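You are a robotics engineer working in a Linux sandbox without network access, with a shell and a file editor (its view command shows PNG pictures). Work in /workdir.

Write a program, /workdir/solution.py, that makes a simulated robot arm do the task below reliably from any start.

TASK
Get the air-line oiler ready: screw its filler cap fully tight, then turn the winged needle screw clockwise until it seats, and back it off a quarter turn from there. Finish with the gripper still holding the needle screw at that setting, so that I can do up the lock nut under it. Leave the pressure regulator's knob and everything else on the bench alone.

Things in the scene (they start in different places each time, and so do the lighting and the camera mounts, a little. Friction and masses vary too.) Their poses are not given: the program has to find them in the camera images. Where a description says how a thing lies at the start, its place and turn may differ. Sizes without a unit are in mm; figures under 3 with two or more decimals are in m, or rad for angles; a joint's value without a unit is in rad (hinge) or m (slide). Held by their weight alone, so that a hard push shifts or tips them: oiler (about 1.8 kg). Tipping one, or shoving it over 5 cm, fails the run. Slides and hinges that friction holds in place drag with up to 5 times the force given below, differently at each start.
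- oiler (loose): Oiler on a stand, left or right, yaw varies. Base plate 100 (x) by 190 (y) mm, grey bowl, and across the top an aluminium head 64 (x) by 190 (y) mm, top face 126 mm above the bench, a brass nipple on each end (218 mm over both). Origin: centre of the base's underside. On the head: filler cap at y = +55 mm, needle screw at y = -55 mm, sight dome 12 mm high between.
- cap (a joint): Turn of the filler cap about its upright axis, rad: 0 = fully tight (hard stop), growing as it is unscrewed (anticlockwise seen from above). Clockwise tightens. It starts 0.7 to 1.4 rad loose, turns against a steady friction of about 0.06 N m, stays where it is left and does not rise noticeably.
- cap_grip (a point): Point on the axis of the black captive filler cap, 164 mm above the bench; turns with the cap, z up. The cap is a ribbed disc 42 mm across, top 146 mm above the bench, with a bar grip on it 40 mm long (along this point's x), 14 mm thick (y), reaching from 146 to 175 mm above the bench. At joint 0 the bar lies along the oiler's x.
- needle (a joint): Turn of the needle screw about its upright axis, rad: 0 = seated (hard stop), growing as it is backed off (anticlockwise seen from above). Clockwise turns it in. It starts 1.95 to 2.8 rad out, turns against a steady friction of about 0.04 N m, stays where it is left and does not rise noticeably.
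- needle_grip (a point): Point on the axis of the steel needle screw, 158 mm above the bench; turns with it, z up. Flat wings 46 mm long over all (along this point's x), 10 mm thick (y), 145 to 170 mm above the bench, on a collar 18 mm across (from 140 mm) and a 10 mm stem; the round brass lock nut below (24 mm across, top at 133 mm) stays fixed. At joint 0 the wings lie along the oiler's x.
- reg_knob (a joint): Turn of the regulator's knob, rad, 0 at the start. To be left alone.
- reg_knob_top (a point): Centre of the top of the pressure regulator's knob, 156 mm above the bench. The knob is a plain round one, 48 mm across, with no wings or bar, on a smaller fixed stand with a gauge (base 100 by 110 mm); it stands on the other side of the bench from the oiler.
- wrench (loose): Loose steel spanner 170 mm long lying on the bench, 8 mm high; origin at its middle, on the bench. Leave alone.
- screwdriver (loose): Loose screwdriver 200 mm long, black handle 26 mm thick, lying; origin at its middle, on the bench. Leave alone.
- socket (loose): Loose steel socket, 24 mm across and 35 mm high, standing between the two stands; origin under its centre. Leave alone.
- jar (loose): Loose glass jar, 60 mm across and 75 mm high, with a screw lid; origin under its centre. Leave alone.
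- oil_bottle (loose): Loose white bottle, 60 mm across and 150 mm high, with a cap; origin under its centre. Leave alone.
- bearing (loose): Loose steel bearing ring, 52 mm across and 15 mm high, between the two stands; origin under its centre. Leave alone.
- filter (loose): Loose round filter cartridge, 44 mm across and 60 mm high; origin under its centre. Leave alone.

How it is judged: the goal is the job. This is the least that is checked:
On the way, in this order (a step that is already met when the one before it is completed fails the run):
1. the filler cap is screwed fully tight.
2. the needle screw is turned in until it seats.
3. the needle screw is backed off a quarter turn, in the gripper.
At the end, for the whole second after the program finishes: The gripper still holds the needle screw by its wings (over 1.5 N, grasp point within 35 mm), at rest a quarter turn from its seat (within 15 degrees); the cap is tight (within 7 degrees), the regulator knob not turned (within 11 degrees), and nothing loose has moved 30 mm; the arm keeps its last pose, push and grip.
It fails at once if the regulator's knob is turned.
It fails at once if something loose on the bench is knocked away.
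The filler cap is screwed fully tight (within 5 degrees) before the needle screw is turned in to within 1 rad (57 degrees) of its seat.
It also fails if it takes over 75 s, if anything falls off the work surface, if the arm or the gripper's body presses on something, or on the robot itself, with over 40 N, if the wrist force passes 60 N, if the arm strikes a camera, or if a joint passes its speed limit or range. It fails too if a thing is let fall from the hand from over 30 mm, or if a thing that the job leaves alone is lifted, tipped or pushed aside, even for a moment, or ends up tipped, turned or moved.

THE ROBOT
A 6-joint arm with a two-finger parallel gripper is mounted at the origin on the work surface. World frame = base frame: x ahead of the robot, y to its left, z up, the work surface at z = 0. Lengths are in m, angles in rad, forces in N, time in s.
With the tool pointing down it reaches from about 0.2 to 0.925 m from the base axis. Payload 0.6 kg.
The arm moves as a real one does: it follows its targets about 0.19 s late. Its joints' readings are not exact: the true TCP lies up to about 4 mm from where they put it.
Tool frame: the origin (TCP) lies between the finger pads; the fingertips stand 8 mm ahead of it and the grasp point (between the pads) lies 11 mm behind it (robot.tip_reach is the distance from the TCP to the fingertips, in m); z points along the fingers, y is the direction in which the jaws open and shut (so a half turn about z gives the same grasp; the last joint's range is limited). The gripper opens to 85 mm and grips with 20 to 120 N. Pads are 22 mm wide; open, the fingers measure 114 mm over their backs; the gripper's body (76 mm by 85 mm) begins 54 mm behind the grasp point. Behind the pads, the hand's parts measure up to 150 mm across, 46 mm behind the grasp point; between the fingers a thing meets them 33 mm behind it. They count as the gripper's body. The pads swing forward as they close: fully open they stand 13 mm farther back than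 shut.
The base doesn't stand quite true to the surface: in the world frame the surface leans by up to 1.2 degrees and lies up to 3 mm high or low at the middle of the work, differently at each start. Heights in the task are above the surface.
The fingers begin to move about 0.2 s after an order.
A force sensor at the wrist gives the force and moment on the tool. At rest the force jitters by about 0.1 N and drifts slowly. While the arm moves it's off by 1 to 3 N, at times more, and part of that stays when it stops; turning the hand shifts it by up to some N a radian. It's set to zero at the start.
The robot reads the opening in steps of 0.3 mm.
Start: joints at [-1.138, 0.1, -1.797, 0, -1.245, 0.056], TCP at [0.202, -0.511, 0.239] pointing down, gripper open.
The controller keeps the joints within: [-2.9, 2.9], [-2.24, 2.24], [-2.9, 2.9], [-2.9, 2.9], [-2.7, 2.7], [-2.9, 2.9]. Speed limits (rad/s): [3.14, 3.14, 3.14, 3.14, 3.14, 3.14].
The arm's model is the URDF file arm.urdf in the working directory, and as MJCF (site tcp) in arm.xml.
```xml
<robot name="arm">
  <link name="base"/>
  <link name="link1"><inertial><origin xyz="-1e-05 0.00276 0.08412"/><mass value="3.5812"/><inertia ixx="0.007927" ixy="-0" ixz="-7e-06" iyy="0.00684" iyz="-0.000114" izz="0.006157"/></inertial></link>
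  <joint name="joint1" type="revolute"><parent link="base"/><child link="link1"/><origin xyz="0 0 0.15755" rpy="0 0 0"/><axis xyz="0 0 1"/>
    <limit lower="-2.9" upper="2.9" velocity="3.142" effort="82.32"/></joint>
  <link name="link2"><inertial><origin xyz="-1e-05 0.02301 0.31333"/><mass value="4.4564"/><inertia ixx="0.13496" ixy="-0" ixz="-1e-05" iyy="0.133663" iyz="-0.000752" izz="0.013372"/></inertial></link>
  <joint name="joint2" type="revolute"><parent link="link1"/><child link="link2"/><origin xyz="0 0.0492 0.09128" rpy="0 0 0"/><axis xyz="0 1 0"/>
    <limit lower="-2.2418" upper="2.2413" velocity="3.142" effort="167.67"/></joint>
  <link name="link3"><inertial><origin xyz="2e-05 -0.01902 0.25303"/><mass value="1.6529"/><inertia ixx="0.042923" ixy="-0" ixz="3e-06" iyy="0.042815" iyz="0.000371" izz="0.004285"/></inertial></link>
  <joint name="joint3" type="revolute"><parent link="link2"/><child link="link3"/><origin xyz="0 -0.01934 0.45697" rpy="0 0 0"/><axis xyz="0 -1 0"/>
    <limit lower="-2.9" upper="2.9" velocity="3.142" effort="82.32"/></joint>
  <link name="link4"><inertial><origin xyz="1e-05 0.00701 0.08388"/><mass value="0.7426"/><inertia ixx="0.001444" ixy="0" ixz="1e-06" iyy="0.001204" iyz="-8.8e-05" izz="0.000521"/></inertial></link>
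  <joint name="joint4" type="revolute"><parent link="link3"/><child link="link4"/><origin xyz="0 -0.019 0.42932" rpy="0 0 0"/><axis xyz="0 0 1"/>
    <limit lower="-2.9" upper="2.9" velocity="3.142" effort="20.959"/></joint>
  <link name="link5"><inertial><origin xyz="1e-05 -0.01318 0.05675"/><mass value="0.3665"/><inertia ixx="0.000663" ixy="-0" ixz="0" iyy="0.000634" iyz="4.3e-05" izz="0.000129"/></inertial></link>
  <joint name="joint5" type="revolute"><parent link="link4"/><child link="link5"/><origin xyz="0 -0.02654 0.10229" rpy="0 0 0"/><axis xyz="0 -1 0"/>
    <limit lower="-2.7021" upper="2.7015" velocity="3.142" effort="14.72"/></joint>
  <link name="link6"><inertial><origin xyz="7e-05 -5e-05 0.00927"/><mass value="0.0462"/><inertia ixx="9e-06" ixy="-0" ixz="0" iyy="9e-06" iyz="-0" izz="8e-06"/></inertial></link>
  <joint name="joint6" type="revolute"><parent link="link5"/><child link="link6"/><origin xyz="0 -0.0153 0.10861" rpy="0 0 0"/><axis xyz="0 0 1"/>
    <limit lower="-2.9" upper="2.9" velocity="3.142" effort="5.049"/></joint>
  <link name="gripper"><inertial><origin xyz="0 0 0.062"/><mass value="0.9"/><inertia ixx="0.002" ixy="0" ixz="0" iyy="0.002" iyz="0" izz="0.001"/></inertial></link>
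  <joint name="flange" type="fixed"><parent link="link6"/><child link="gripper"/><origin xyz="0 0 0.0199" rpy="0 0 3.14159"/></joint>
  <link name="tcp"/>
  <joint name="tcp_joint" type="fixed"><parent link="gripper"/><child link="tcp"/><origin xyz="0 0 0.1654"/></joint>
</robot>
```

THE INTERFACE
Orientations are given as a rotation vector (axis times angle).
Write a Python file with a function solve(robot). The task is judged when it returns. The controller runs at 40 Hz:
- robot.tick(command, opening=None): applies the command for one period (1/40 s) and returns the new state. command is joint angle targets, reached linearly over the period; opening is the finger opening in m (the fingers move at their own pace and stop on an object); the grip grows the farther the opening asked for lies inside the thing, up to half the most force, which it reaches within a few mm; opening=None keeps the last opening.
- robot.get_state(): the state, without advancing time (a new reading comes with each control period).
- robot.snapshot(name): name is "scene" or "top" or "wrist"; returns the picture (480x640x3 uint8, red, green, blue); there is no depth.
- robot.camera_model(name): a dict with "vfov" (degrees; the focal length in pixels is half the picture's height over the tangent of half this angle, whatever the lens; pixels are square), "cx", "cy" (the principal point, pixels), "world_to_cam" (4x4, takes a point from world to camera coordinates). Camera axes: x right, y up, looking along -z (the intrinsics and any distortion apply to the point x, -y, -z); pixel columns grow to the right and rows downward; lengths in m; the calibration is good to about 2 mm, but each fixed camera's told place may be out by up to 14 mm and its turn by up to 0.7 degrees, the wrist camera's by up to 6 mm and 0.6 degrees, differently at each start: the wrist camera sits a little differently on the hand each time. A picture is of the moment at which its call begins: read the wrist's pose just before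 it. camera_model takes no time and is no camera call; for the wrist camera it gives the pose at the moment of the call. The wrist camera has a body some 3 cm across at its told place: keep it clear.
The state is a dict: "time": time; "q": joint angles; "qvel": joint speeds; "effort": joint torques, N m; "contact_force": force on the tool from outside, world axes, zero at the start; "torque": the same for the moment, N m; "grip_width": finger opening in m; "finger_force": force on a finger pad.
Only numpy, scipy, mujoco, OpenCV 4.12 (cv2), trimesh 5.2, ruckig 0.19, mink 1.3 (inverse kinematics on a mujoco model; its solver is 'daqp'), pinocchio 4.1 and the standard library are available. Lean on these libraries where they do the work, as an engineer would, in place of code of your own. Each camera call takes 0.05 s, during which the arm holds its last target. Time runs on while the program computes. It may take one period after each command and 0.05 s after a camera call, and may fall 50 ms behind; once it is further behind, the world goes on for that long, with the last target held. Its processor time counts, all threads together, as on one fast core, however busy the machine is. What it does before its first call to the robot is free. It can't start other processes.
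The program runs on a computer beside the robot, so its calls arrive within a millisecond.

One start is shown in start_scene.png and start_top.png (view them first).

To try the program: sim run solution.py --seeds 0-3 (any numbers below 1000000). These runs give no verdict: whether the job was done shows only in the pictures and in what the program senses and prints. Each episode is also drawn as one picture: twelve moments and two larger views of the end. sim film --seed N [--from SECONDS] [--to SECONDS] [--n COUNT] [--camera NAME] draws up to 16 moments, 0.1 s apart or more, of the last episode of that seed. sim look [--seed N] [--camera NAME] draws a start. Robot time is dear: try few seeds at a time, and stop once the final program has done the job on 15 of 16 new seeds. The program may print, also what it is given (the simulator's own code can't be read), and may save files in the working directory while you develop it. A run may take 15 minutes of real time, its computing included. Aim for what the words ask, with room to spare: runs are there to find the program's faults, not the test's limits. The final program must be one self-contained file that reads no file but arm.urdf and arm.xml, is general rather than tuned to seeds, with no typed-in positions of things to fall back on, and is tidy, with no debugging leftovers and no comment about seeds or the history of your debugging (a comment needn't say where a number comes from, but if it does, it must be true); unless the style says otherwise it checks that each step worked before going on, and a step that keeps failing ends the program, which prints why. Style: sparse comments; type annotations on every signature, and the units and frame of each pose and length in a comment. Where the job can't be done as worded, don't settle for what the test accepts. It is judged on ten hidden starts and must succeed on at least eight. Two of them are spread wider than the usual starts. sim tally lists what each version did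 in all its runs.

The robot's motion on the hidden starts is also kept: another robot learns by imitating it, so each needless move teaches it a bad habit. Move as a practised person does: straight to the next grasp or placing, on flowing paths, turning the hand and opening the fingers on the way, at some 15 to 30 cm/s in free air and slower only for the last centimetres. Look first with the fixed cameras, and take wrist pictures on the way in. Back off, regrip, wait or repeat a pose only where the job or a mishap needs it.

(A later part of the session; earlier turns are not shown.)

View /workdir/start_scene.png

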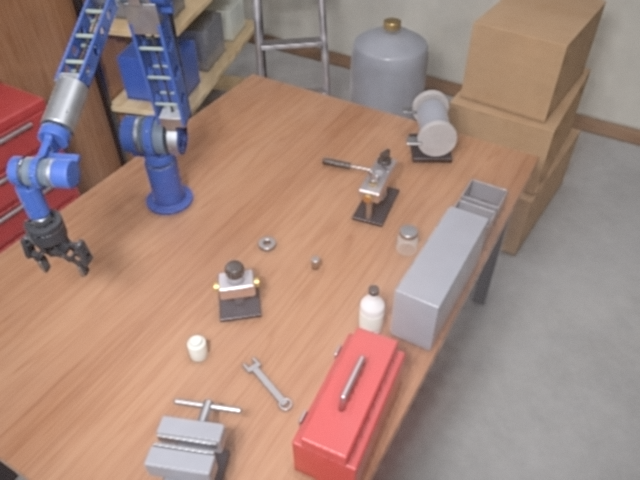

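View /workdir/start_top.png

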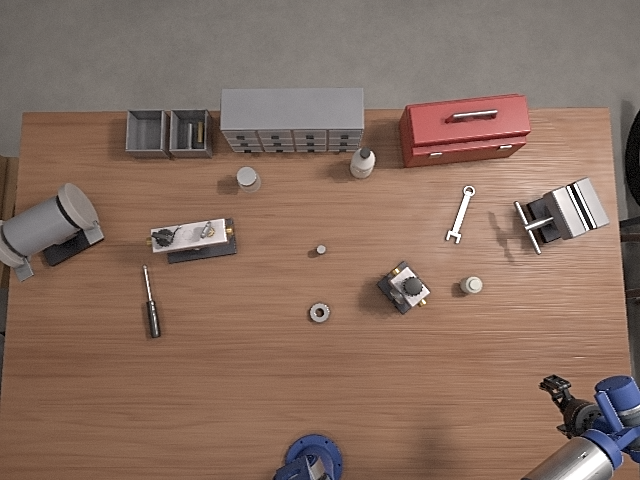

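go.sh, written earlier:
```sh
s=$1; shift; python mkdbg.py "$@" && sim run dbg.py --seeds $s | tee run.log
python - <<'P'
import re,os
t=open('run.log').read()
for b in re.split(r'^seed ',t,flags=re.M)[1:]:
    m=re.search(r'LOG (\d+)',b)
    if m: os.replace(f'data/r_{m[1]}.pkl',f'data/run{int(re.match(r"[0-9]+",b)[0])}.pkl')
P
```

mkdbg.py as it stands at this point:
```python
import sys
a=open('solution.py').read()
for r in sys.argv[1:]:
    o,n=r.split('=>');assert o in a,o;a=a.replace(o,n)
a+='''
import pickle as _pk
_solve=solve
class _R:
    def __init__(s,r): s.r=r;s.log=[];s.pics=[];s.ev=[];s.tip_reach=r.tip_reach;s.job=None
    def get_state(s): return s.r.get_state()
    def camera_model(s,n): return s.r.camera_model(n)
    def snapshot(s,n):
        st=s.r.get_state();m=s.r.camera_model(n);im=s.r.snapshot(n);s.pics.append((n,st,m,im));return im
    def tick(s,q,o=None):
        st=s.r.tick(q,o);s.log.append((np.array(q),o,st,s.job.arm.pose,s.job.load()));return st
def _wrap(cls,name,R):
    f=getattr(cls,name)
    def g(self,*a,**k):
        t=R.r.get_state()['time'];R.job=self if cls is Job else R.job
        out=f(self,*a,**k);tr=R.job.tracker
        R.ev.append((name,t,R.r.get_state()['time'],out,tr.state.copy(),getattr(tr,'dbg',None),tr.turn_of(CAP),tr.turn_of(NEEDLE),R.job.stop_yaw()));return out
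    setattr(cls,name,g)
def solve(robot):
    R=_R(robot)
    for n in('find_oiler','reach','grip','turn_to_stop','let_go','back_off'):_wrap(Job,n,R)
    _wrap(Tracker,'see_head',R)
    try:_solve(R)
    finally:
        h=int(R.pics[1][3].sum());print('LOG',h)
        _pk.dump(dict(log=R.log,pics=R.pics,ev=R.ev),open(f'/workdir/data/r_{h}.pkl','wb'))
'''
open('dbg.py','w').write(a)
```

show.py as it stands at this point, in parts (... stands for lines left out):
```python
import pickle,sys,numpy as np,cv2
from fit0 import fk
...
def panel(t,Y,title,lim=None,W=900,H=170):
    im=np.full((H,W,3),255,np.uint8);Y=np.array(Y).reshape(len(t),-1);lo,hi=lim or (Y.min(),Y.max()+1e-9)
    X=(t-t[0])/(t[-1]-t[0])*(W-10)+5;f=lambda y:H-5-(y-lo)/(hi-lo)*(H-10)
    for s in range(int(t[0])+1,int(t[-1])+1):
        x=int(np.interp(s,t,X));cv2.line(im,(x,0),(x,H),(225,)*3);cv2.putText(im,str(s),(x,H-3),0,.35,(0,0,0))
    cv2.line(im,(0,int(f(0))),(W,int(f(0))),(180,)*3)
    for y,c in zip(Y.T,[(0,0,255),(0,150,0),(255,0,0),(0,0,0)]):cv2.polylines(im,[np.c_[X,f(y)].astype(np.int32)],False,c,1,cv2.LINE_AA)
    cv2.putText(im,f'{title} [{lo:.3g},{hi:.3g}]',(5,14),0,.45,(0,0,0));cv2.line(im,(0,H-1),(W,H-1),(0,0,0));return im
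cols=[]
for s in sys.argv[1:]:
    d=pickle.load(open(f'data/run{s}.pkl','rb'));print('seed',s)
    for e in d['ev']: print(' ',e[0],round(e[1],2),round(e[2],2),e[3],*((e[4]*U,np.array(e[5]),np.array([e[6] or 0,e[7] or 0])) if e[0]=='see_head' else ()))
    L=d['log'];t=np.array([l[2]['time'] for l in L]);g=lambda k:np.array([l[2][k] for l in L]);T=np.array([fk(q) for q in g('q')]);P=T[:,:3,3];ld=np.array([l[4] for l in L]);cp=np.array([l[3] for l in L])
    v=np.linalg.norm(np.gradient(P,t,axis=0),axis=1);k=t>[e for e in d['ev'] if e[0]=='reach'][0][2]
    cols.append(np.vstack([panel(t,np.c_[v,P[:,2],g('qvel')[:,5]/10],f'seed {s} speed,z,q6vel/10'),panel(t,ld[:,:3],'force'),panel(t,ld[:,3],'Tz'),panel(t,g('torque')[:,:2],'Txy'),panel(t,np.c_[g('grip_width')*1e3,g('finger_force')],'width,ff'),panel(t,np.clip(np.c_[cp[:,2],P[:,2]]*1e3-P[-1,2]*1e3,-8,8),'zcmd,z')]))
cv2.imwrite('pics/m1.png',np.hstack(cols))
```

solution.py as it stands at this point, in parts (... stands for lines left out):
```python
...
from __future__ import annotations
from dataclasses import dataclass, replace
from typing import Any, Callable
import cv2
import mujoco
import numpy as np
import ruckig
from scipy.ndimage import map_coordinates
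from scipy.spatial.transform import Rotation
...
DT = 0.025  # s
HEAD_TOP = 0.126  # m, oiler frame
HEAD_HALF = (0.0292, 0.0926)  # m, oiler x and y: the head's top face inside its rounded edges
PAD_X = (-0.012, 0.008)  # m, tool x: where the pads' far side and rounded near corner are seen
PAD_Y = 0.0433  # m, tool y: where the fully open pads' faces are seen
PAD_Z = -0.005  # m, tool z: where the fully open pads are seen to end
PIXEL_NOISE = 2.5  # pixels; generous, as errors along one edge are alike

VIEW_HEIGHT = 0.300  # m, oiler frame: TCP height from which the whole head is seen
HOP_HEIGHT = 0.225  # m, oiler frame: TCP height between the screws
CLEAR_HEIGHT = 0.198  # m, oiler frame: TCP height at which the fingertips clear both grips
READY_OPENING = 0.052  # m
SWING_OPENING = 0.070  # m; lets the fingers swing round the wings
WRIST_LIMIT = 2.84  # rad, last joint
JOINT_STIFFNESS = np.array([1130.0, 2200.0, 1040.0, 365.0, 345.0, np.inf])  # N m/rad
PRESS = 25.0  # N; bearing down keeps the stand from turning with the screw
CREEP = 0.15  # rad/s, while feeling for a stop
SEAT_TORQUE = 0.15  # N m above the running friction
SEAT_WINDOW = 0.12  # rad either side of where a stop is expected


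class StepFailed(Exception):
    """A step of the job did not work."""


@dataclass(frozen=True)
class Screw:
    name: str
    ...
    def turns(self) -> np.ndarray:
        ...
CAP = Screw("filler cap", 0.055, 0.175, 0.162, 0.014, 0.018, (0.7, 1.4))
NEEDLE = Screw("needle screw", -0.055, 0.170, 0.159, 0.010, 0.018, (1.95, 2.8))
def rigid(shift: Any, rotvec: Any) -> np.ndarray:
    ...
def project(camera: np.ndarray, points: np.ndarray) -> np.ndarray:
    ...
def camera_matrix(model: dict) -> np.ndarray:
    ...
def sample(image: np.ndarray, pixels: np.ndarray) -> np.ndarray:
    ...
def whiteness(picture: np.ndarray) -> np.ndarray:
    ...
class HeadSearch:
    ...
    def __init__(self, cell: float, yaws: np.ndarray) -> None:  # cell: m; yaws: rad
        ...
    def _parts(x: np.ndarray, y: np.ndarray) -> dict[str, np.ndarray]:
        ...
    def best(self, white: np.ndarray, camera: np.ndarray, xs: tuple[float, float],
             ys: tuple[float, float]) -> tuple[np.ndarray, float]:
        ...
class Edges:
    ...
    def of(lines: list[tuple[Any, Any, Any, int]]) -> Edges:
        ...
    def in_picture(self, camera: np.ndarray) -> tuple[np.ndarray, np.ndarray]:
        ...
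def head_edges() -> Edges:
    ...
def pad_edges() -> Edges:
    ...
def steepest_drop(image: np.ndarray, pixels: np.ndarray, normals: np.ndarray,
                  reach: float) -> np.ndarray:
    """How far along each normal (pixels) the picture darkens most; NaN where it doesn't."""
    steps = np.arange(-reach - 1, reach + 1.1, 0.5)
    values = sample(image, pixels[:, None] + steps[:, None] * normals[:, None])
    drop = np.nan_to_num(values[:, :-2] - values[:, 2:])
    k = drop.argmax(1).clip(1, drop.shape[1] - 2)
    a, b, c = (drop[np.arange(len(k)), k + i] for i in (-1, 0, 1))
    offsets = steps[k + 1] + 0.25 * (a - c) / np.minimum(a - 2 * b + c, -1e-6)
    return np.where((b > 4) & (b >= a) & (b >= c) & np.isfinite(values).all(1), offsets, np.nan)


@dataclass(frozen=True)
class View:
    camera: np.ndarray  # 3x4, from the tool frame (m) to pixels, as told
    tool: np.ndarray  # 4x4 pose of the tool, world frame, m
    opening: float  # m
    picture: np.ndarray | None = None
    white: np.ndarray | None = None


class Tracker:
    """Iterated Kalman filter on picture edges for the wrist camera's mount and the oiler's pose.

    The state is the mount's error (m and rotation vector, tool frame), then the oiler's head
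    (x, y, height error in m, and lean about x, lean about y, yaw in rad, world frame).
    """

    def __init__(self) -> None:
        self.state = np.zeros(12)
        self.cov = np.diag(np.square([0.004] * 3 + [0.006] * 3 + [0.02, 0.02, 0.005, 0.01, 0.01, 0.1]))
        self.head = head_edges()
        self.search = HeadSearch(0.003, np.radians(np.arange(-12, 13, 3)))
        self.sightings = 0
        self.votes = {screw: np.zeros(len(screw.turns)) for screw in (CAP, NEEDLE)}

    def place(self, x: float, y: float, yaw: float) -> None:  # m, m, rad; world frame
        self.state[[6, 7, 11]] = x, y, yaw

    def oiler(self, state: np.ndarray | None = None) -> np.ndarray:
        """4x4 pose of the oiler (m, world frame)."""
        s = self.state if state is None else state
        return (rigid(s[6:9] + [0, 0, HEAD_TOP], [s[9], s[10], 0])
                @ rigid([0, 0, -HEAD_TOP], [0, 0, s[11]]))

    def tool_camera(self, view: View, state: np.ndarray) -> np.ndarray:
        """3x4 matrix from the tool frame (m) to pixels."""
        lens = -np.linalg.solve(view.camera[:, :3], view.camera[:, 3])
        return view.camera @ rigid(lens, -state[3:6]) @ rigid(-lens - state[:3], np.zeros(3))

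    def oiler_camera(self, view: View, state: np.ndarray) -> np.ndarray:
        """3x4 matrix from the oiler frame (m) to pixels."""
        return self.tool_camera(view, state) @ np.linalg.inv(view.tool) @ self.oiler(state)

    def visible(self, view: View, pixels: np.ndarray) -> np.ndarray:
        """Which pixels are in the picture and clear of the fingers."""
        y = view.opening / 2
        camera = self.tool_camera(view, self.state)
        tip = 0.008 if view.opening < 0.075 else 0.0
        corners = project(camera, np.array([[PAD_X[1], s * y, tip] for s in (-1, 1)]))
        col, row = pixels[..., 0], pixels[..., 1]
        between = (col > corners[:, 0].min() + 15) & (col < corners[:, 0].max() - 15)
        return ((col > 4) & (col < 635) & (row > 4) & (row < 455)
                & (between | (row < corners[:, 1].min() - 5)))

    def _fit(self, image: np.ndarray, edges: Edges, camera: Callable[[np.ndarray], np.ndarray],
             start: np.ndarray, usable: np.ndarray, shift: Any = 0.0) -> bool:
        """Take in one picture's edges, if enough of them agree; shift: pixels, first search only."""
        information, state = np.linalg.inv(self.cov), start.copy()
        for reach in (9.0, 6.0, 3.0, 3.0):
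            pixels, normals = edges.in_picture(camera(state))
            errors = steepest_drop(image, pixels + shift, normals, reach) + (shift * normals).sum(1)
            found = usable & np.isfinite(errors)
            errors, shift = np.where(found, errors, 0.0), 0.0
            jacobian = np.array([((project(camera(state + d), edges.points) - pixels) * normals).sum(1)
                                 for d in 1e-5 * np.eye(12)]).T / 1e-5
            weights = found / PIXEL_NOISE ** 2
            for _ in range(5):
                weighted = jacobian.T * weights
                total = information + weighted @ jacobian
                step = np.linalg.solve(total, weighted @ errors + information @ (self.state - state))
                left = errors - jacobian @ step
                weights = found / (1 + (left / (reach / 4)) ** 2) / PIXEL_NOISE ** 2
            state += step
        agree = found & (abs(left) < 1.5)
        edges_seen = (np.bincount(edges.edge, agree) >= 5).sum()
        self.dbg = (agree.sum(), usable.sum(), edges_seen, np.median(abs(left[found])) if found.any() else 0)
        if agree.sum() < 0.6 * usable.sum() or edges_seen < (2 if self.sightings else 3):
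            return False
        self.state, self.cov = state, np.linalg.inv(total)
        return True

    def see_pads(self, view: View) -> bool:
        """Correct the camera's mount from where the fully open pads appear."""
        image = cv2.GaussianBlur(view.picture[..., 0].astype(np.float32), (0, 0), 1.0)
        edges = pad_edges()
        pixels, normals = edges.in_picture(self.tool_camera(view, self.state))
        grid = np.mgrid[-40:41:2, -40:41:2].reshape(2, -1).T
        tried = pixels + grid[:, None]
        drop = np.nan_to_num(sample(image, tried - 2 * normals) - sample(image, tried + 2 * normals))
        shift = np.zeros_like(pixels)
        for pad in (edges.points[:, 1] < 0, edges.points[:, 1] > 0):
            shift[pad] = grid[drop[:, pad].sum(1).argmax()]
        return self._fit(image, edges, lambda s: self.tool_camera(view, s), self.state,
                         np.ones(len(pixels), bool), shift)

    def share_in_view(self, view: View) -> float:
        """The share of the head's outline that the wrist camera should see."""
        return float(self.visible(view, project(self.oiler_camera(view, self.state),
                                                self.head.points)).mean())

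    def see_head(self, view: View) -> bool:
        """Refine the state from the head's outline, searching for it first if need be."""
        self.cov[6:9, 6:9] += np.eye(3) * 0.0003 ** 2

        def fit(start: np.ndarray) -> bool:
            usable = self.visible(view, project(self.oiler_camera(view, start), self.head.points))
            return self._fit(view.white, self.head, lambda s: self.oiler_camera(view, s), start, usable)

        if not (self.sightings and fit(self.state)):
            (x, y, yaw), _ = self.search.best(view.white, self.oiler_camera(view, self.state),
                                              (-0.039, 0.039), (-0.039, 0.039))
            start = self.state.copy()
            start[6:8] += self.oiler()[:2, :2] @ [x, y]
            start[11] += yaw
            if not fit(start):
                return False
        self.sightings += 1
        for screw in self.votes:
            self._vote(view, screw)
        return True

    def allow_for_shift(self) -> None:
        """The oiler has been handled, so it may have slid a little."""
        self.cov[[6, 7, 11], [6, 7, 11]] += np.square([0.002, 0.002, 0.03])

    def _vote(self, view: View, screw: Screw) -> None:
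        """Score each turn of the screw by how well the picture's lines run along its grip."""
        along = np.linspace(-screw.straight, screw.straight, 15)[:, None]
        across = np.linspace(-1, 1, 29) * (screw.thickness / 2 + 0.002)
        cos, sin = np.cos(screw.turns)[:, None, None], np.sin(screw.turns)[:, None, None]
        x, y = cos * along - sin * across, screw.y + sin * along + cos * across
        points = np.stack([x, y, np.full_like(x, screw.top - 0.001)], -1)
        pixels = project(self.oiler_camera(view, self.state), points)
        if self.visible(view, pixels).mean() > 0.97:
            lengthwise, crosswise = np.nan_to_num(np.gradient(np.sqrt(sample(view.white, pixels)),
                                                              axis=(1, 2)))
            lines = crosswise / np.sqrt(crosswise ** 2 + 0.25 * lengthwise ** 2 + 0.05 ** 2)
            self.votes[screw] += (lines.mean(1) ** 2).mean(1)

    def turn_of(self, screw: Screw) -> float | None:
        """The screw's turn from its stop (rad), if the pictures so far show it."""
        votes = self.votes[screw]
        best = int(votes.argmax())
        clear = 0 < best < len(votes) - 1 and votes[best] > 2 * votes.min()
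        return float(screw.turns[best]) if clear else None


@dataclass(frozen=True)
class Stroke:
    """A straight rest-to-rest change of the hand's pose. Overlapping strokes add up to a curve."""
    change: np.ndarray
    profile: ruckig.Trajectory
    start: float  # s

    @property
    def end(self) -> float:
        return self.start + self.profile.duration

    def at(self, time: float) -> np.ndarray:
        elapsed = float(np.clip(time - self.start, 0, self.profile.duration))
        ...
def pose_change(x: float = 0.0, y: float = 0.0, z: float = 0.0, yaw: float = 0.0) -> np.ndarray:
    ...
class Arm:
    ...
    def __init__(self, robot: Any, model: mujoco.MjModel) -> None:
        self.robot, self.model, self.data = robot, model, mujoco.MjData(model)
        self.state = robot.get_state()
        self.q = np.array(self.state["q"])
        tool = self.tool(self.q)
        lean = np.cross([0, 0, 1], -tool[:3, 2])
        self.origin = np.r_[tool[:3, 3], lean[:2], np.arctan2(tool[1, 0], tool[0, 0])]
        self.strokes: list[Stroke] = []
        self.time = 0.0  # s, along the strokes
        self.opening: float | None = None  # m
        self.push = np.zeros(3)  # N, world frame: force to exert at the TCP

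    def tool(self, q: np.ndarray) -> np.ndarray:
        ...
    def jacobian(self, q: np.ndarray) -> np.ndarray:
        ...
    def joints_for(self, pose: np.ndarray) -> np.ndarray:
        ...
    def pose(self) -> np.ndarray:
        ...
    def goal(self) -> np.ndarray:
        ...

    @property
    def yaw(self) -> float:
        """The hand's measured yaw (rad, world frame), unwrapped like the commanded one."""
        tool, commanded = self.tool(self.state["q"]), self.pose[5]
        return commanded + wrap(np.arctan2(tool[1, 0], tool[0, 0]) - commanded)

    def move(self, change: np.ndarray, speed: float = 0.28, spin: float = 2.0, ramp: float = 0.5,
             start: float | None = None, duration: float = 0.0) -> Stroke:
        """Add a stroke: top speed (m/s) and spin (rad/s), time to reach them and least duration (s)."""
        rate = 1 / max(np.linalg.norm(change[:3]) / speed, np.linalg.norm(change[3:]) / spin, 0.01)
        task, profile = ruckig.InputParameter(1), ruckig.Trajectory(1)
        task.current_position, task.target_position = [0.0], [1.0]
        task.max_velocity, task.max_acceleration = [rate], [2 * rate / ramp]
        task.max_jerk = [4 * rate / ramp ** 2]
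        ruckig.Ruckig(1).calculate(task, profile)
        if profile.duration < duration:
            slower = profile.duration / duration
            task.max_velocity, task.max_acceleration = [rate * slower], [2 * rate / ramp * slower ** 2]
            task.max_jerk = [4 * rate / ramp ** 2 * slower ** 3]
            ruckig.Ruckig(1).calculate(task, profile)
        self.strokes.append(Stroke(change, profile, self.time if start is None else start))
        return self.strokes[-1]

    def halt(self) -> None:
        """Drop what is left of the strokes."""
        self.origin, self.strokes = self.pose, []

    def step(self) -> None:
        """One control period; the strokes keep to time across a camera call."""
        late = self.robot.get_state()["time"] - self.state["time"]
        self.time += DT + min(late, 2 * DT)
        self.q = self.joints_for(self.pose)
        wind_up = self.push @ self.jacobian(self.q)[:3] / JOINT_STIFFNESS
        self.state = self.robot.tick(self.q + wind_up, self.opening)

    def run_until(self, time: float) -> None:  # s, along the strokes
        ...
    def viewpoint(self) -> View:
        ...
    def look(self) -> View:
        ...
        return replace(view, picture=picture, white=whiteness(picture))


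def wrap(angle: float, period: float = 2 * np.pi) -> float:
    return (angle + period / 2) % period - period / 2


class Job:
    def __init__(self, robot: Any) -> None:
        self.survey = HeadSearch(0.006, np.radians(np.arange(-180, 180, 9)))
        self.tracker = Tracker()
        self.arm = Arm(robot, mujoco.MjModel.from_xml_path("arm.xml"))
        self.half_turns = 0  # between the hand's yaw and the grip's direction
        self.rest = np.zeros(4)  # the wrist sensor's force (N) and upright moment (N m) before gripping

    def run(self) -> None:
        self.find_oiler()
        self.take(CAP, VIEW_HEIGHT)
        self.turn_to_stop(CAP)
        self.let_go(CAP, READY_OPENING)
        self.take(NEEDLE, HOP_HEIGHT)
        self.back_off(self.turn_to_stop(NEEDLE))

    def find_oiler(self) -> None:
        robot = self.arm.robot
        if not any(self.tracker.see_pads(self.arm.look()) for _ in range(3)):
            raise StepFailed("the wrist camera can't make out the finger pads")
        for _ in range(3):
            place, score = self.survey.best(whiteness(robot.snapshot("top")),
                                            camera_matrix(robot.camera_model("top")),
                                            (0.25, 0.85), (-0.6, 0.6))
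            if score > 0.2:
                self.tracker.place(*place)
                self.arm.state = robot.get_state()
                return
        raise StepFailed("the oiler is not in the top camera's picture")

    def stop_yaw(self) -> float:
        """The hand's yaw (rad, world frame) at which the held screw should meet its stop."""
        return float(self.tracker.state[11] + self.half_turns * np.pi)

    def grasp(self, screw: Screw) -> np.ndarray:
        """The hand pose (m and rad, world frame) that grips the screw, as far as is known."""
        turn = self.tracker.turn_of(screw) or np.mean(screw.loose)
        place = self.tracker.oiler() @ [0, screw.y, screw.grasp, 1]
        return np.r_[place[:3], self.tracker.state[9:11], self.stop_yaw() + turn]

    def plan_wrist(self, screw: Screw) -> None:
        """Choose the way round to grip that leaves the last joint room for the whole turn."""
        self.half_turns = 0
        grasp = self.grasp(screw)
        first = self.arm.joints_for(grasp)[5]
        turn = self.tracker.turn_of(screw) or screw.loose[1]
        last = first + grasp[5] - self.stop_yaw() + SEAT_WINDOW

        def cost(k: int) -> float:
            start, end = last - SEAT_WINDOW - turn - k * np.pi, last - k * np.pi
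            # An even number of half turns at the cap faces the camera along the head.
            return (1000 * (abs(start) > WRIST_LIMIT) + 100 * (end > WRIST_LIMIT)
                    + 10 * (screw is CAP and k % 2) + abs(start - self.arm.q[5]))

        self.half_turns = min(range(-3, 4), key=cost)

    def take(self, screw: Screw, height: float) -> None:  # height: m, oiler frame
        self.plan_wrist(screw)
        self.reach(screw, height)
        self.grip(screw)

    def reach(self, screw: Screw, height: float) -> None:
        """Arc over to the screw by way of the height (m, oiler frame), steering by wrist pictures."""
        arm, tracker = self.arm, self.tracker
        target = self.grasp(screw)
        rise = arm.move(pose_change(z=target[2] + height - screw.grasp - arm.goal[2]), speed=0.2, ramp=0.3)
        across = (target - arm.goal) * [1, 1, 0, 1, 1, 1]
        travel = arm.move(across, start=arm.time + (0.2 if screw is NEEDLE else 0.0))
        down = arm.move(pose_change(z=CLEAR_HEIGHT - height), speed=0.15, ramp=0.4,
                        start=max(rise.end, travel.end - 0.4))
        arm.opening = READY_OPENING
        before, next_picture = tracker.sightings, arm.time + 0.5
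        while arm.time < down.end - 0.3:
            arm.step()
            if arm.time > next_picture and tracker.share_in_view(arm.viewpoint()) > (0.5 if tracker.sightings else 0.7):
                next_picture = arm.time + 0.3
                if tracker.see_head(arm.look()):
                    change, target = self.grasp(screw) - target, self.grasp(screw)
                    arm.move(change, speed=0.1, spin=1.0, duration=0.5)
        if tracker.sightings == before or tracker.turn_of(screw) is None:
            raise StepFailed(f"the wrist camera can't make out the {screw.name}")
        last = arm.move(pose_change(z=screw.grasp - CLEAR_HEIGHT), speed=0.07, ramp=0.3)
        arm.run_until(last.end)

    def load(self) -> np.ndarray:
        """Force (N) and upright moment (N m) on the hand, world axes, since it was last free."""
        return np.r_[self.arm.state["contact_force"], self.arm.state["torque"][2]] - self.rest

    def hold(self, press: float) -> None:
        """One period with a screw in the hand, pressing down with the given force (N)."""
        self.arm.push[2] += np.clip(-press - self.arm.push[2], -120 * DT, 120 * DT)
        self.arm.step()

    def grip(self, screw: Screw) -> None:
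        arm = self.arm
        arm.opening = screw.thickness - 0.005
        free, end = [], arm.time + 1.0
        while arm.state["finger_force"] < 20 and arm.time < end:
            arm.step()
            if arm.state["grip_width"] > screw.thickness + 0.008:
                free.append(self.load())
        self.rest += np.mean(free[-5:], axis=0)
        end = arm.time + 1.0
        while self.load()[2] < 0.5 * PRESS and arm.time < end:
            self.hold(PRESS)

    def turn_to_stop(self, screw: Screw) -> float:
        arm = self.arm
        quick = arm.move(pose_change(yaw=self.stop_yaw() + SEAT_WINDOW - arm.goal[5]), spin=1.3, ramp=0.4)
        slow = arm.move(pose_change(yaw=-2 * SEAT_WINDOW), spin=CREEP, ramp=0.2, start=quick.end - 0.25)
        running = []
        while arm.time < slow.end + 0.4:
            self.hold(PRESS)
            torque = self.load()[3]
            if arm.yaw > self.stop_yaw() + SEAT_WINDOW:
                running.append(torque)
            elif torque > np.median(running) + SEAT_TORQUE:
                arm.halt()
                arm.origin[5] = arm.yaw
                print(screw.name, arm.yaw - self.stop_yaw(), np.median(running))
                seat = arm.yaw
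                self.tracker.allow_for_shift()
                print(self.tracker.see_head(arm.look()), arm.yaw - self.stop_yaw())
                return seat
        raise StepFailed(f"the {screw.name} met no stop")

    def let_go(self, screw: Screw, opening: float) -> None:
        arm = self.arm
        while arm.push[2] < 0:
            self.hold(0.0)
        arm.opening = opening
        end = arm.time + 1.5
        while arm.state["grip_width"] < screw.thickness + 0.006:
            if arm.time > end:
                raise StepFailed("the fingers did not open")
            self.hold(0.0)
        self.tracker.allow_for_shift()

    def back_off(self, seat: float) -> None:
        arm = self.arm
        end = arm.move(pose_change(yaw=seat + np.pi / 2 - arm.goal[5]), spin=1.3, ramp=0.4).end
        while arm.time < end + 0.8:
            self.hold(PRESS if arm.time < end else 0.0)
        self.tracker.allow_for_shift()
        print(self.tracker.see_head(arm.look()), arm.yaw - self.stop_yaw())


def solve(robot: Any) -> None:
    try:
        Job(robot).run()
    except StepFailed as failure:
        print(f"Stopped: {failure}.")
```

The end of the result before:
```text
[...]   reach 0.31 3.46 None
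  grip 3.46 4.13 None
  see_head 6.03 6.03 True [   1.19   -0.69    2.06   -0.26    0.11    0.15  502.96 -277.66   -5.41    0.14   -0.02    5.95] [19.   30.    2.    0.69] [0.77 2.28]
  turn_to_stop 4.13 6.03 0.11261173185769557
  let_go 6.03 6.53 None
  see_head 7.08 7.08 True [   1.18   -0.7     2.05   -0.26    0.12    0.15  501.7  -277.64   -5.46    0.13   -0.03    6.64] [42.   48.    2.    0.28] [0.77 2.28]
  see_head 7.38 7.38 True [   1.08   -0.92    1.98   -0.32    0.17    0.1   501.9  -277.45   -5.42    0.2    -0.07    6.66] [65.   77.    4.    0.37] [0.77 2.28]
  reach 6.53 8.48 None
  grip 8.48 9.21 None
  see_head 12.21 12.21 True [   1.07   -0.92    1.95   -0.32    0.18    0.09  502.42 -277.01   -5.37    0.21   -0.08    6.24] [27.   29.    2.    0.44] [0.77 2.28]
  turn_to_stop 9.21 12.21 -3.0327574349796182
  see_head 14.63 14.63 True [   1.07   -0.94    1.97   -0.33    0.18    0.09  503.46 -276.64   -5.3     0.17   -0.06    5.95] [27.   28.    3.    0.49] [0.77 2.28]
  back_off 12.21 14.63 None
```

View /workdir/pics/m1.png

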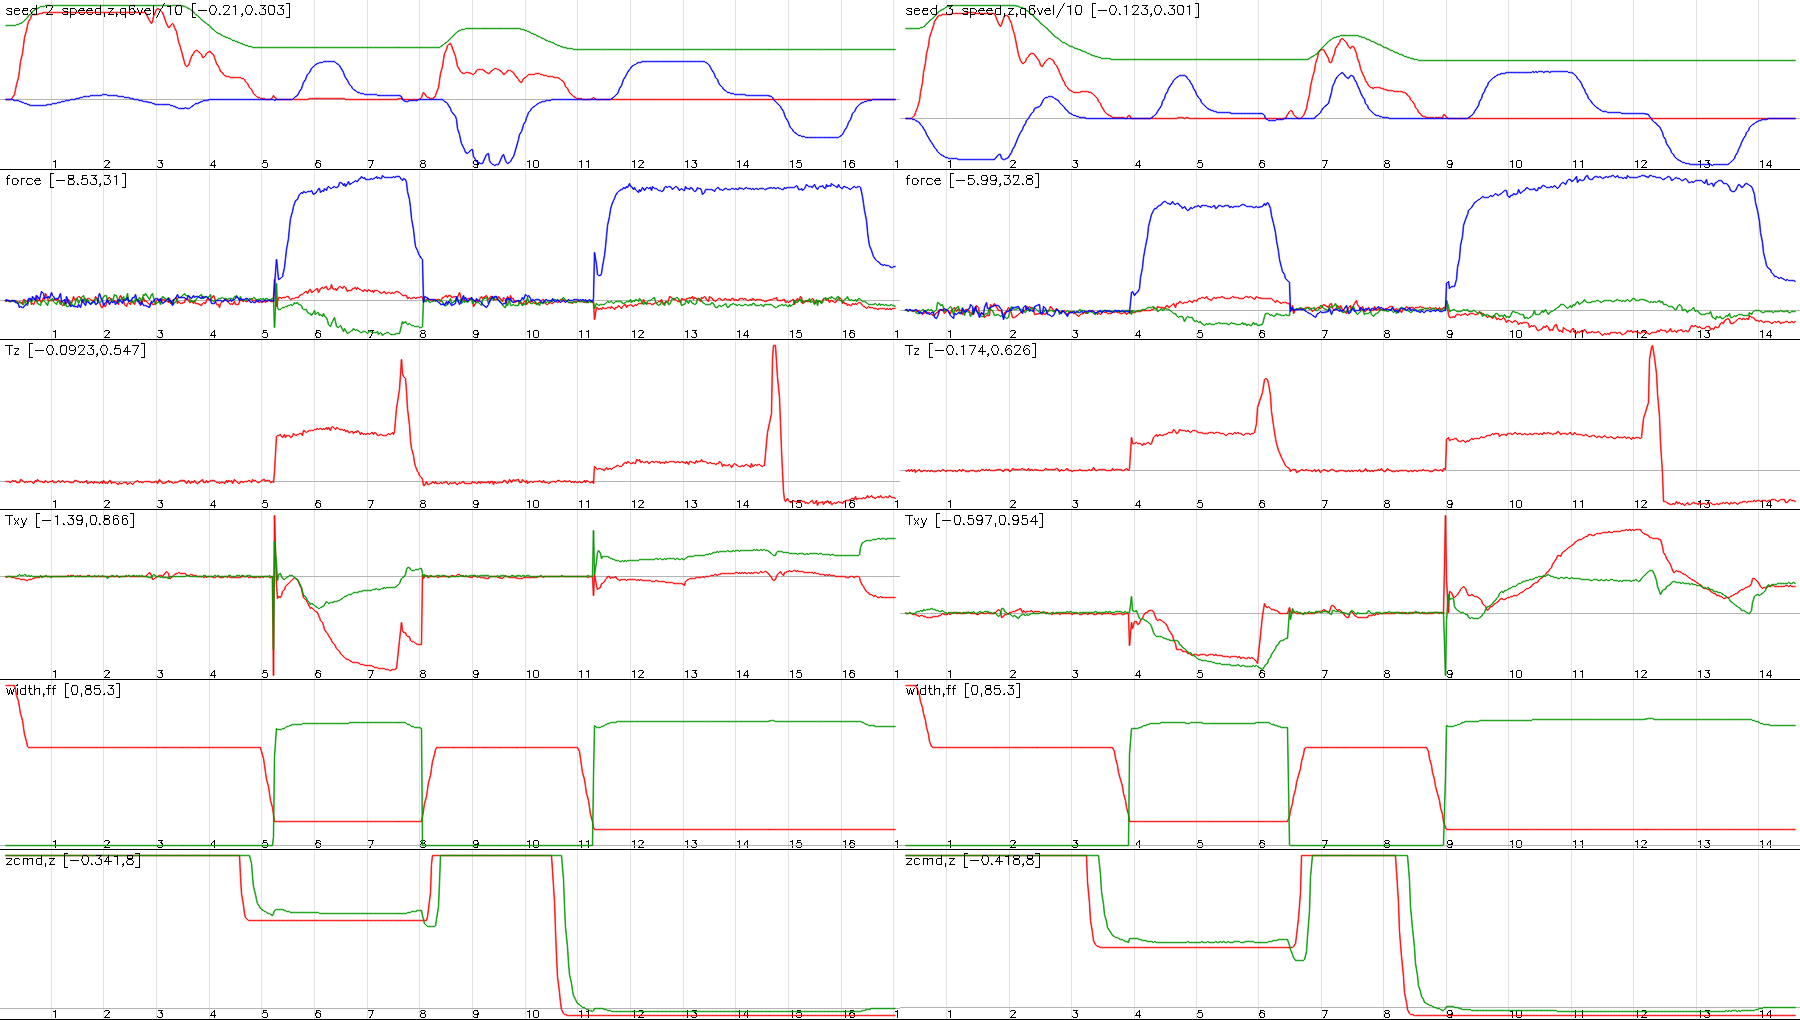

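```bash
cd /workdir; python - <<'E'
a=open('solution.py').read()
# constants
i=a.index('WRIST_LIMIT =');j=a.index('class StepFailed')
a=a[:i]+'''WRIST_LIMIT = 2.86  # rad, last joint
JOINT_STIFFNESS = np.array([1130.0, 2200.0, 1040.0, 365.0, 345.0, np.inf])  # N m/rad; inf: unused
PRESS = 21.0  # N; bearing down keeps the stand from turning with the screw
GIVE = 0.0004  # m/s per N of side load on a held screw
SIDE_LOAD = 2.0  # N; less than this may be the sensor's drift
SPIN = 1.3  # rad/s, turning a screw
CREEP = 0.15  # rad/s, feeling for its stop
STOP_WINDOW = 0.08  # rad either side of where a stop is expected
STOP_TORQUE = 0.15  # N m above the running friction
TOLERANCE = 0.06  # rad, between a screw's setting and what the wrist camera sees
TRIES = 3


'''+a[j:]
a=a.replace("        self.dbg = (agree.sum(), usable.sum(), edges_seen, np.median(abs(left[found])) if found.any() else 0)\n","")
a=a.replace('(row < 455)','(row < 468)')
i=a.index('    def move(');j=a.index('    def step(')
a=a[:i]+'''    def move(self, change: np.ndarray, speed: float = 0.28, spin: float = 2.0, ramp: float = 0.5,
             delay: float = 0.0) -> float:
        """Add a stroke and return when it ends (s); speed: m/s, spin: rad/s, ramp and delay: s."""
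        rate = 1 / max(np.linalg.norm(change[:3]) / speed, np.linalg.norm(change[3:]) / spin, ramp)
        task, profile = ruckig.InputParameter(1), ruckig.Trajectory(1)
        task.current_position, task.target_position = [0.0], [1.0]
        task.max_velocity, task.max_acceleration = [rate], [2 * rate / ramp]
        task.max_jerk = [4 * rate / ramp ** 2]
        ruckig.Ruckig(1).calculate(task, profile)
        self.strokes.append(Stroke(change, profile, self.time + delay))
        return self.time + delay + profile.duration

    def halt(self) -> None:
        """Drop what is left of the strokes."""
        self.origin, self.strokes = self.pose, []

'''+a[j:]
a=a.replace('''    @property
    def end(self) -> float:
        return self.start + self.profile.duration

''','')
a=a.replace('''        late = self.robot.get_state()["time"] - self.state["time"]
        self.time += DT + min(late, 2 * DT)
''','''        late = self.robot.get_state()["time"] - self.state["time"]
        self.time += DT + (min(late, 2 * DT) if self.time else 0.0)
''')
i=a.index('class Job:')
a=a[:i]+'''class Job:
    def __init__(self, robot: Any) -> None:
        self.survey = HeadSearch(0.006, np.radians(np.arange(-180, 180, 9)))
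        self.tracker = Tracker()
        self.arm = Arm(robot, mujoco.MjModel.from_xml_path("arm.xml"))
        self.half_turns = 0  # between the hand's yaw and the grip's direction
        self.unloaded = np.zeros(4)  # the wrist sensor's reading with the hand free

    def run(self) -> None:
        self.find_oiler()
        self.take(CAP, VIEW_HEIGHT)
        self.turn_home(CAP)
        self.let_go(READY_OPENING, CAP.thickness + 0.002)
        self.take(NEEDLE, HOP_HEIGHT)
        self.turn_home(NEEDLE)
        self.back_off()

    def find_oiler(self) -> None:
        robot = self.arm.robot
        if not any(self.tracker.see_pads(self.arm.look()) for _ in range(TRIES)):
            raise StepFailed("the wrist camera can't make out the finger pads")
        for _ in range(TRIES):
            place, score = self.survey.best(whiteness(robot.snapshot("top")),
                                            camera_matrix(robot.camera_model("top")),
                                            (0.25, 0.85), (-0.6, 0.6))
            if score > 0.2:
                self.tracker.place(*place)
                return
        raise StepFailed("the oiler is not in the top camera's picture")

    def stop_yaw(self) -> float:
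        """The hand's yaw (rad, world frame) at which the held screw should meet its stop."""
        return float(self.tracker.state[11] + self.half_turns * np.pi)

    def plan_grasp(self, screw: Screw) -> np.ndarray:
        """The hand pose (m and rad, world frame) to grip from, with wrist room for the whole turn."""
        arm, tracker = self.arm, self.tracker
        turn = tracker.turn_of(screw) or float(np.mean(screw.loose))
        place = tracker.oiler() @ [0, screw.y, screw.grasp, 1]
        pose = np.r_[place[:3], tracker.state[9:11], tracker.state[11] + turn]
        wrist = arm.joints_for(pose)[5]
        heading_for = wrist + pose[5] - arm.goal[5]

        def cost(half_turns: int) -> float:
            start = wrist - half_turns * np.pi
            # The closing pads make up a small shortfall at the start by turning the screw in.
            unreachable = not -WRIST_LIMIT - 0.1 < start < WRIST_LIMIT - 1
            needs_regrip = start + turn + STOP_WINDOW > WRIST_LIMIT
            faces_off_the_head = screw is CAP and half_turns % 2 == 1
            return (1000 * unreachable + 100 * needs_regrip + 10 * faces_off_the_head
                    + abs(start - heading_for))

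        self.half_turns = min(range(-3, 4), key=cost)
        pose[5] += min(self.half_turns * np.pi, wrist + WRIST_LIMIT)
        return pose

    def take(self, screw: Screw, height: float) -> None:
        """Grip the screw, coming in at the height (m, oiler frame)."""
        for _ in range(TRIES):
            trouble = self.reach(screw, height) or self.grip(screw)
            if not trouble:
                return
            self.let_go(READY_OPENING, READY_OPENING - 0.005)
            self.tracker.votes[screw][:] = 0
            height = VIEW_HEIGHT
        raise StepFailed(trouble)

    def reach(self, screw: Screw, height: float) -> str | None:
        """Arc to the screw via the height (m, oiler frame), steered by wrist pictures; any trouble."""
        arm, tracker = self.arm, self.tracker
        target = self.plan_grasp(screw)
        low = arm.goal[2] - target[2] < CLEAR_HEIGHT - screw.grasp
        risen = arm.move(pose_change(z=target[2] + height - screw.grasp - arm.goal[2]), 0.2, ramp=0.3)
        above = arm.move((target - arm.goal) * [1, 1, 0, 1, 1, 1], delay=0.2 * low)
        before, next_picture = tracker.sightings, arm.time + 0.4

        def steer_until(time: float, ready: Callable[[], bool]) -> bool:
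            nonlocal target, next_picture
            while arm.time < time or (not ready() and arm.time < time + 1.5):
                arm.step()
                needed = 0.45 if tracker.sightings or arm.time > above else 0.7
                if arm.time > next_picture and tracker.share_in_view(arm.viewpoint()) > needed:
                    next_picture = arm.time + 0.27
                    if tracker.see_head(arm.look()):
                        old, target = target, self.plan_grasp(screw)
                        arm.move(target - old, 0.08, spin=0.8, ramp=0.25)
            return ready()

        if not steer_until(max(risen - 0.1, above - 0.45), lambda: tracker.sightings > before):
            return "the wrist camera can't make out the oiler"
        arm.opening = READY_OPENING
        lowered = arm.move(pose_change(z=CLEAR_HEIGHT - height), 0.15, ramp=0.35)
        if not steer_until(lowered - 0.3, lambda: tracker.turn_of(screw) is not None and self.lined_up()):
            return f"the wrist camera can't make out how the {screw.name} lies"
        down = arm.move(pose_change(z=screw.grasp - CLEAR_HEIGHT), 0.07, ramp=0.3)
        while arm.time < down - 0.1:
            arm.step()
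            if self.load()[2] > 10:
                arm.halt()
                arm.origin[2] = arm.tool(arm.state["q"])[2, 3] + 0.003
                return f"the fingers land on the {screw.name}"
        return None

    def lined_up(self) -> bool:
        """Whether the hand is nearly over its goal and turned to it."""
        left = self.arm.goal - self.arm.pose
        return bool(np.hypot(left[0], left[1]) < 0.008 and abs(left[5]) < 0.3)

    def load(self) -> np.ndarray:
        """Force (N) and upright moment (N m) on the hand, world axes, since it was last free."""
        return np.r_[self.arm.state["contact_force"], self.arm.state["torque"][2]] - self.unloaded

    def holding(self, screw: Screw) -> bool:
        state = self.arm.state
        return state["finger_force"] > 20 and abs(state["grip_width"] - screw.thickness) < 0.003

    def bear(self, press: float) -> None:
        """One period with a screw in the hand: press down (N) and give way to side loads."""
        arm, load = self.arm, self.load()
        side = np.hypot(load[0], load[1])
        if side > SIDE_LOAD:
            arm.origin[:2] += GIVE * load[:2] * (1 - SIDE_LOAD / side) * DT
        if np.linalg.norm(load[:3]) > 40:
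            press = 0.0
        arm.press += np.clip(press - arm.press, -200 * DT, 120 * DT)
        arm.step()

    def grip(self, screw: Screw) -> str | None:
        """Close on the screw and bear down; any trouble."""
        arm = self.arm
        arm.opening = screw.thickness - 0.005
        free, end = [self.load()], arm.time + 1.2
        while not self.holding(screw):
            if arm.time > end:
                return f"the fingers don't close on the {screw.name}'s flats"
            arm.step()
            if arm.state["grip_width"] > screw.thickness + 0.010 and arm.state["finger_force"] < 1:
                free.append(self.load())
        self.unloaded += np.mean(free[-5:], axis=0)
        end = arm.time + 0.5
        while arm.time < end and (arm.press < PRESS or self.load()[2] < PRESS / 2):
            self.bear(PRESS)
        return None

    def let_go(self, opening: float, clear: float) -> None:
        """Stop pressing and open; return once the fingers are clear. Both widths in m."""
        arm = self.arm
        while arm.press > 0:
            self.bear(0.0)
        arm.opening, end = opening, arm.time + 1.5
        while arm.state["grip_width"] < clear:
            if arm.time > end:
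                raise StepFailed("the fingers don't open")
            arm.step()
        self.tracker.allow_for_shift()

    def turn_by(self, angle: float) -> None:
        """Turn the held screw (rad, anticlockwise from above)."""
        end = self.arm.move(pose_change(yaw=angle), spin=SPIN, ramp=0.4)
        while self.arm.time < end:
            self.bear(PRESS)

    def regrip(self, screw: Screw) -> None:
        """Turn the screw part of the way, then take it again with the hand half a turn back."""
        arm = self.arm
        self.turn_by(min(0.0, self.stop_yaw() + 0.9 - arm.goal[5]))
        self.let_go(SWING_OPENING, SWING_OPENING - 0.012)
        self.half_turns += 1
        arm.run_until(arm.move(pose_change(yaw=np.pi)))
        trouble = self.grip(screw)
        if trouble:
            raise StepFailed(trouble)

    def feel_for_stop(self) -> bool:
        """Turn clockwise, slowly where the stop is expected; whether the torque rose there."""
        arm, stop = self.arm, self.stop_yaw()
        ahead = arm.goal[5] - stop
        quick = max(0.0, ahead - STOP_WINDOW)
        slowed = arm.move(pose_change(yaw=-quick), spin=SPIN, ramp=0.4)
        end = arm.move(pose_change(yaw=quick - ahead - STOP_WINDOW), spin=CREEP, ramp=0.2,
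                       delay=slowed - 0.25 - arm.time) + 0.3
        running, felt = [self.load()[3]], False
        while arm.time < end and not felt:
            self.bear(PRESS)
            torque = self.load()[3]
            if arm.yaw > stop + STOP_WINDOW:
                running.append(torque)
            felt = torque > 0.7 or (arm.yaw < stop + STOP_WINDOW
                                    and torque > np.median(running[-20:]) + STOP_TORQUE)
        yaw = arm.yaw
        arm.halt()
        arm.origin[5] = yaw
        return felt

    def see_setting(self) -> bool:
        """Look at how the oiler lies under the hand, in case it turned with the screw."""
        self.tracker.allow_for_shift()
        return self.tracker.see_head(self.arm.look())

    def turn_home(self, screw: Screw) -> None:
        """Turn the held screw clockwise against its stop."""
        arm = self.arm
        for _ in range(TRIES):
            if arm.q[5] + arm.goal[5] - self.stop_yaw() + STOP_WINDOW > WRIST_LIMIT + 0.02:
                self.regrip(screw)
            felt = self.feel_for_stop()
            if not self.holding(screw):
                raise StepFailed(f"the {screw.name} slipped from the fingers")
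            seen = self.see_setting()
            left = arm.yaw - self.stop_yaw()
            if abs(left) < (TOLERANCE if felt else TOLERANCE / 2) and (felt or seen):
                return
            if left < 0:
                break
        raise StepFailed(f"the {screw.name} does not come to its stop")

    def back_off(self) -> None:
        """Turn the seated needle screw back a quarter turn, and stay holding it."""
        arm, angle = self.arm, np.pi / 2
        for _ in range(TRIES):
            self.turn_by(angle)
            end = arm.time + 0.7
            while arm.time < end:
                self.bear(PRESS if arm.time < end - 0.5 else 0.0)
            if not self.holding(NEEDLE):
                raise StepFailed("the needle screw slipped from the fingers")
            if not self.see_setting():
                return
            angle = self.stop_yaw() + np.pi / 2 - arm.yaw
            if abs(angle) < TOLERANCE:
                return
        raise StepFailed("the needle screw does not stay a quarter turn from its seat")


def solve(robot: Any) -> None:
    try:
        Job(robot).run()
    except StepFailed as failure:
        print(f"Stopped: {failure}.")
'''
a=a.replace('''self.push = np.zeros(3)  # N, world frame: force to exert at the TCP''','''self.press = 0.0  # N, straight down, against whatever holds the hand up''').replace('self.push @ self.jacobian(self.q)[:3] /','-self.press * self.jacobian(self.q)[2] /')
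open('solution.py','w').write(a)
m=open('mkdbg.py').read()
m=m.replace("for r in sys.argv[1:]:","a=a.replace('        if agree.sum() <','        self.dbg = (agree.sum(), usable.sum(), edges_seen, np.median(abs(left[found])) if found.any() else 0)\\n        if agree.sum() <')\nfor r in sys.argv[1:]:")
m=m.replace("'turn_to_stop',","'feel_for_stop','turn_home','regrip',").replace("R.job.stop_yaw())","R.job.arm.yaw-R.job.stop_yaw())")
open('mkdbg.py','w').write(m)
E
cat > summ.py <<'E'
import pickle,sys,numpy as np
np.set_printoptions(precision=2,suppress=True,linewidth=220)
for s in sys.argv[1:]:
    d=pickle.load(open(f'data/run{s}.pkl','rb'));L=d['log'];ev=d['ev']
    t=np.array([l[2]['time'] for l in L]);ld=np.array([l[4] for l in L]);q=np.array([l[2]['q'] for l in L])
    sh=[e for e in ev if e[0]=='see_head'];o=f'{s}: T={t[-1]:.1f} pics='+''.join(('+' if e[3] else 'X') if e[0]=='see_head' else {'reach':'R' if e[3] is None else '!','grip':'G' if e[3] is None else '!','regrip':'(re)','feel_for_stop':'F' if e[3] else 'f'}.get(e[0],'') for e in ev)
    o+=f' minInl={min(e[5][0]/max(1,e[5][1]) for e in sh):.2f}'
    R=[e for e in ev if e[0]=='reach'];o+=f' turns={R[0][6]},{R[0][7] and round(R[0][7],2)}>{R[-1][7] and round(R[-1][7],2)}'.replace('00000000000','')
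    for e in ev:
        if e[0]=='feel_for_stop':
            k=(t>e[1])&(t<=e[2]+.1);o+=f' | fr={np.median(ld[k,3]):.2f} pk={ld[k,3].max():.2f} side={np.hypot(*ld[k,:2].T).max():.1f} at={np.degrees(e[8]):.1f}'
        if e[0] in('turn_home','back_off'):o+=f' {e[0][0]}={np.degrees(e[8]):.1f}'
    a,b=R[0][4],ev[-1][4];o+=f' | moved {np.hypot(*(b-a)[6:8])*1e3:.1f}mm {np.degrees(b[11]-a[11]):.1f}deg q6 {q[:,5].min():.2f}..{q[:,5].max():.2f}'
    print(o)
E
bash go.sh 4-7 | grep -v -e drawn -e LOG -e printed; python summ.py 4 5 6 7; python show.py 4 5 >/dev/null
```

View /workdir/pics/m1.png

```text
seed 4: ran (18.04 s, 0.42 s of it while the program computed)
  peaks (forces smoothed over 0.04 s; joint_speed as a share of its limit): {'wrist_N': 24.56, 'joint_speed': 0.66}
seed 5: ran (16.77 s, 0.3 s of it while the program computed)
  peaks (forces smoothed over 0.04 s; joint_speed as a share of its limit): {'wrist_N': 27.17, 'joint_speed': 0.67}
seed 6: ran (16.88 s, 0.28 s of it while the program computed)
  peaks (forces smoothed over 0.04 s; joint_speed as a share of its limit): {'wrist_N': 27.3, 'joint_speed': 0.69}
seed 7: ran (16.72 s, 0.62 s of it while the program computed)
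  peaks (forces smoothed over 0.04 s; joint_speed as a share of its limit): {'wrist_N': 27.65, 'joint_speed': 0.67}
4 run
4: T=16.6 pics=++++RGF+++++++XRGF++ minInl=0.50 turns=1.07005,2.74>2.74 | fr=0.13 pk=0.32 side=3.2 at=-0.5 t=-0.8 | fr=0.17 pk=0.44 side=3.3 at=-0.3 t=-0.4 b=90.2 | moved 0.6mm -0.5deg q6 -2.30..0.61
5: T=15.4 pics=+++++RGF+++++++RGF++ minInl=0.72 turns=1.39008,2.5>2.5 | fr=0.27 pk=0.43 side=4.7 at=-0.9 t=-0.8 | fr=0.19 pk=0.50 side=3.5 at=-0.7 t=-0.4 b=89.8 | moved 1.0mm -1.4deg q6 -2.29..0.42
6: T=15.5 pics=++++RGF++++++RGF++ minInl=0.72 turns=0.77002,2.0>1.98 | fr=0.22 pk=0.45 side=2.3 at=-1.0 t=-0.5 | fr=0.21 pk=0.48 side=3.6 at=-0.7 t=-0.1 b=89.8 | moved 0.9mm -1.6deg q6 -1.82..0.40
7: T=15.0 pics=++++RGF+++++++RGF++ minInl=0.67 turns=1.03005,2.22>2.2 | fr=0.26 pk=0.44 side=3.4 at=-0.7 t=0.6 | fr=0.13 pk=0.33 side=4.6 at=-0.6 t=-0.5 b=89.3 | moved 0.7mm -1.1deg q6 -2.30..0.09
```

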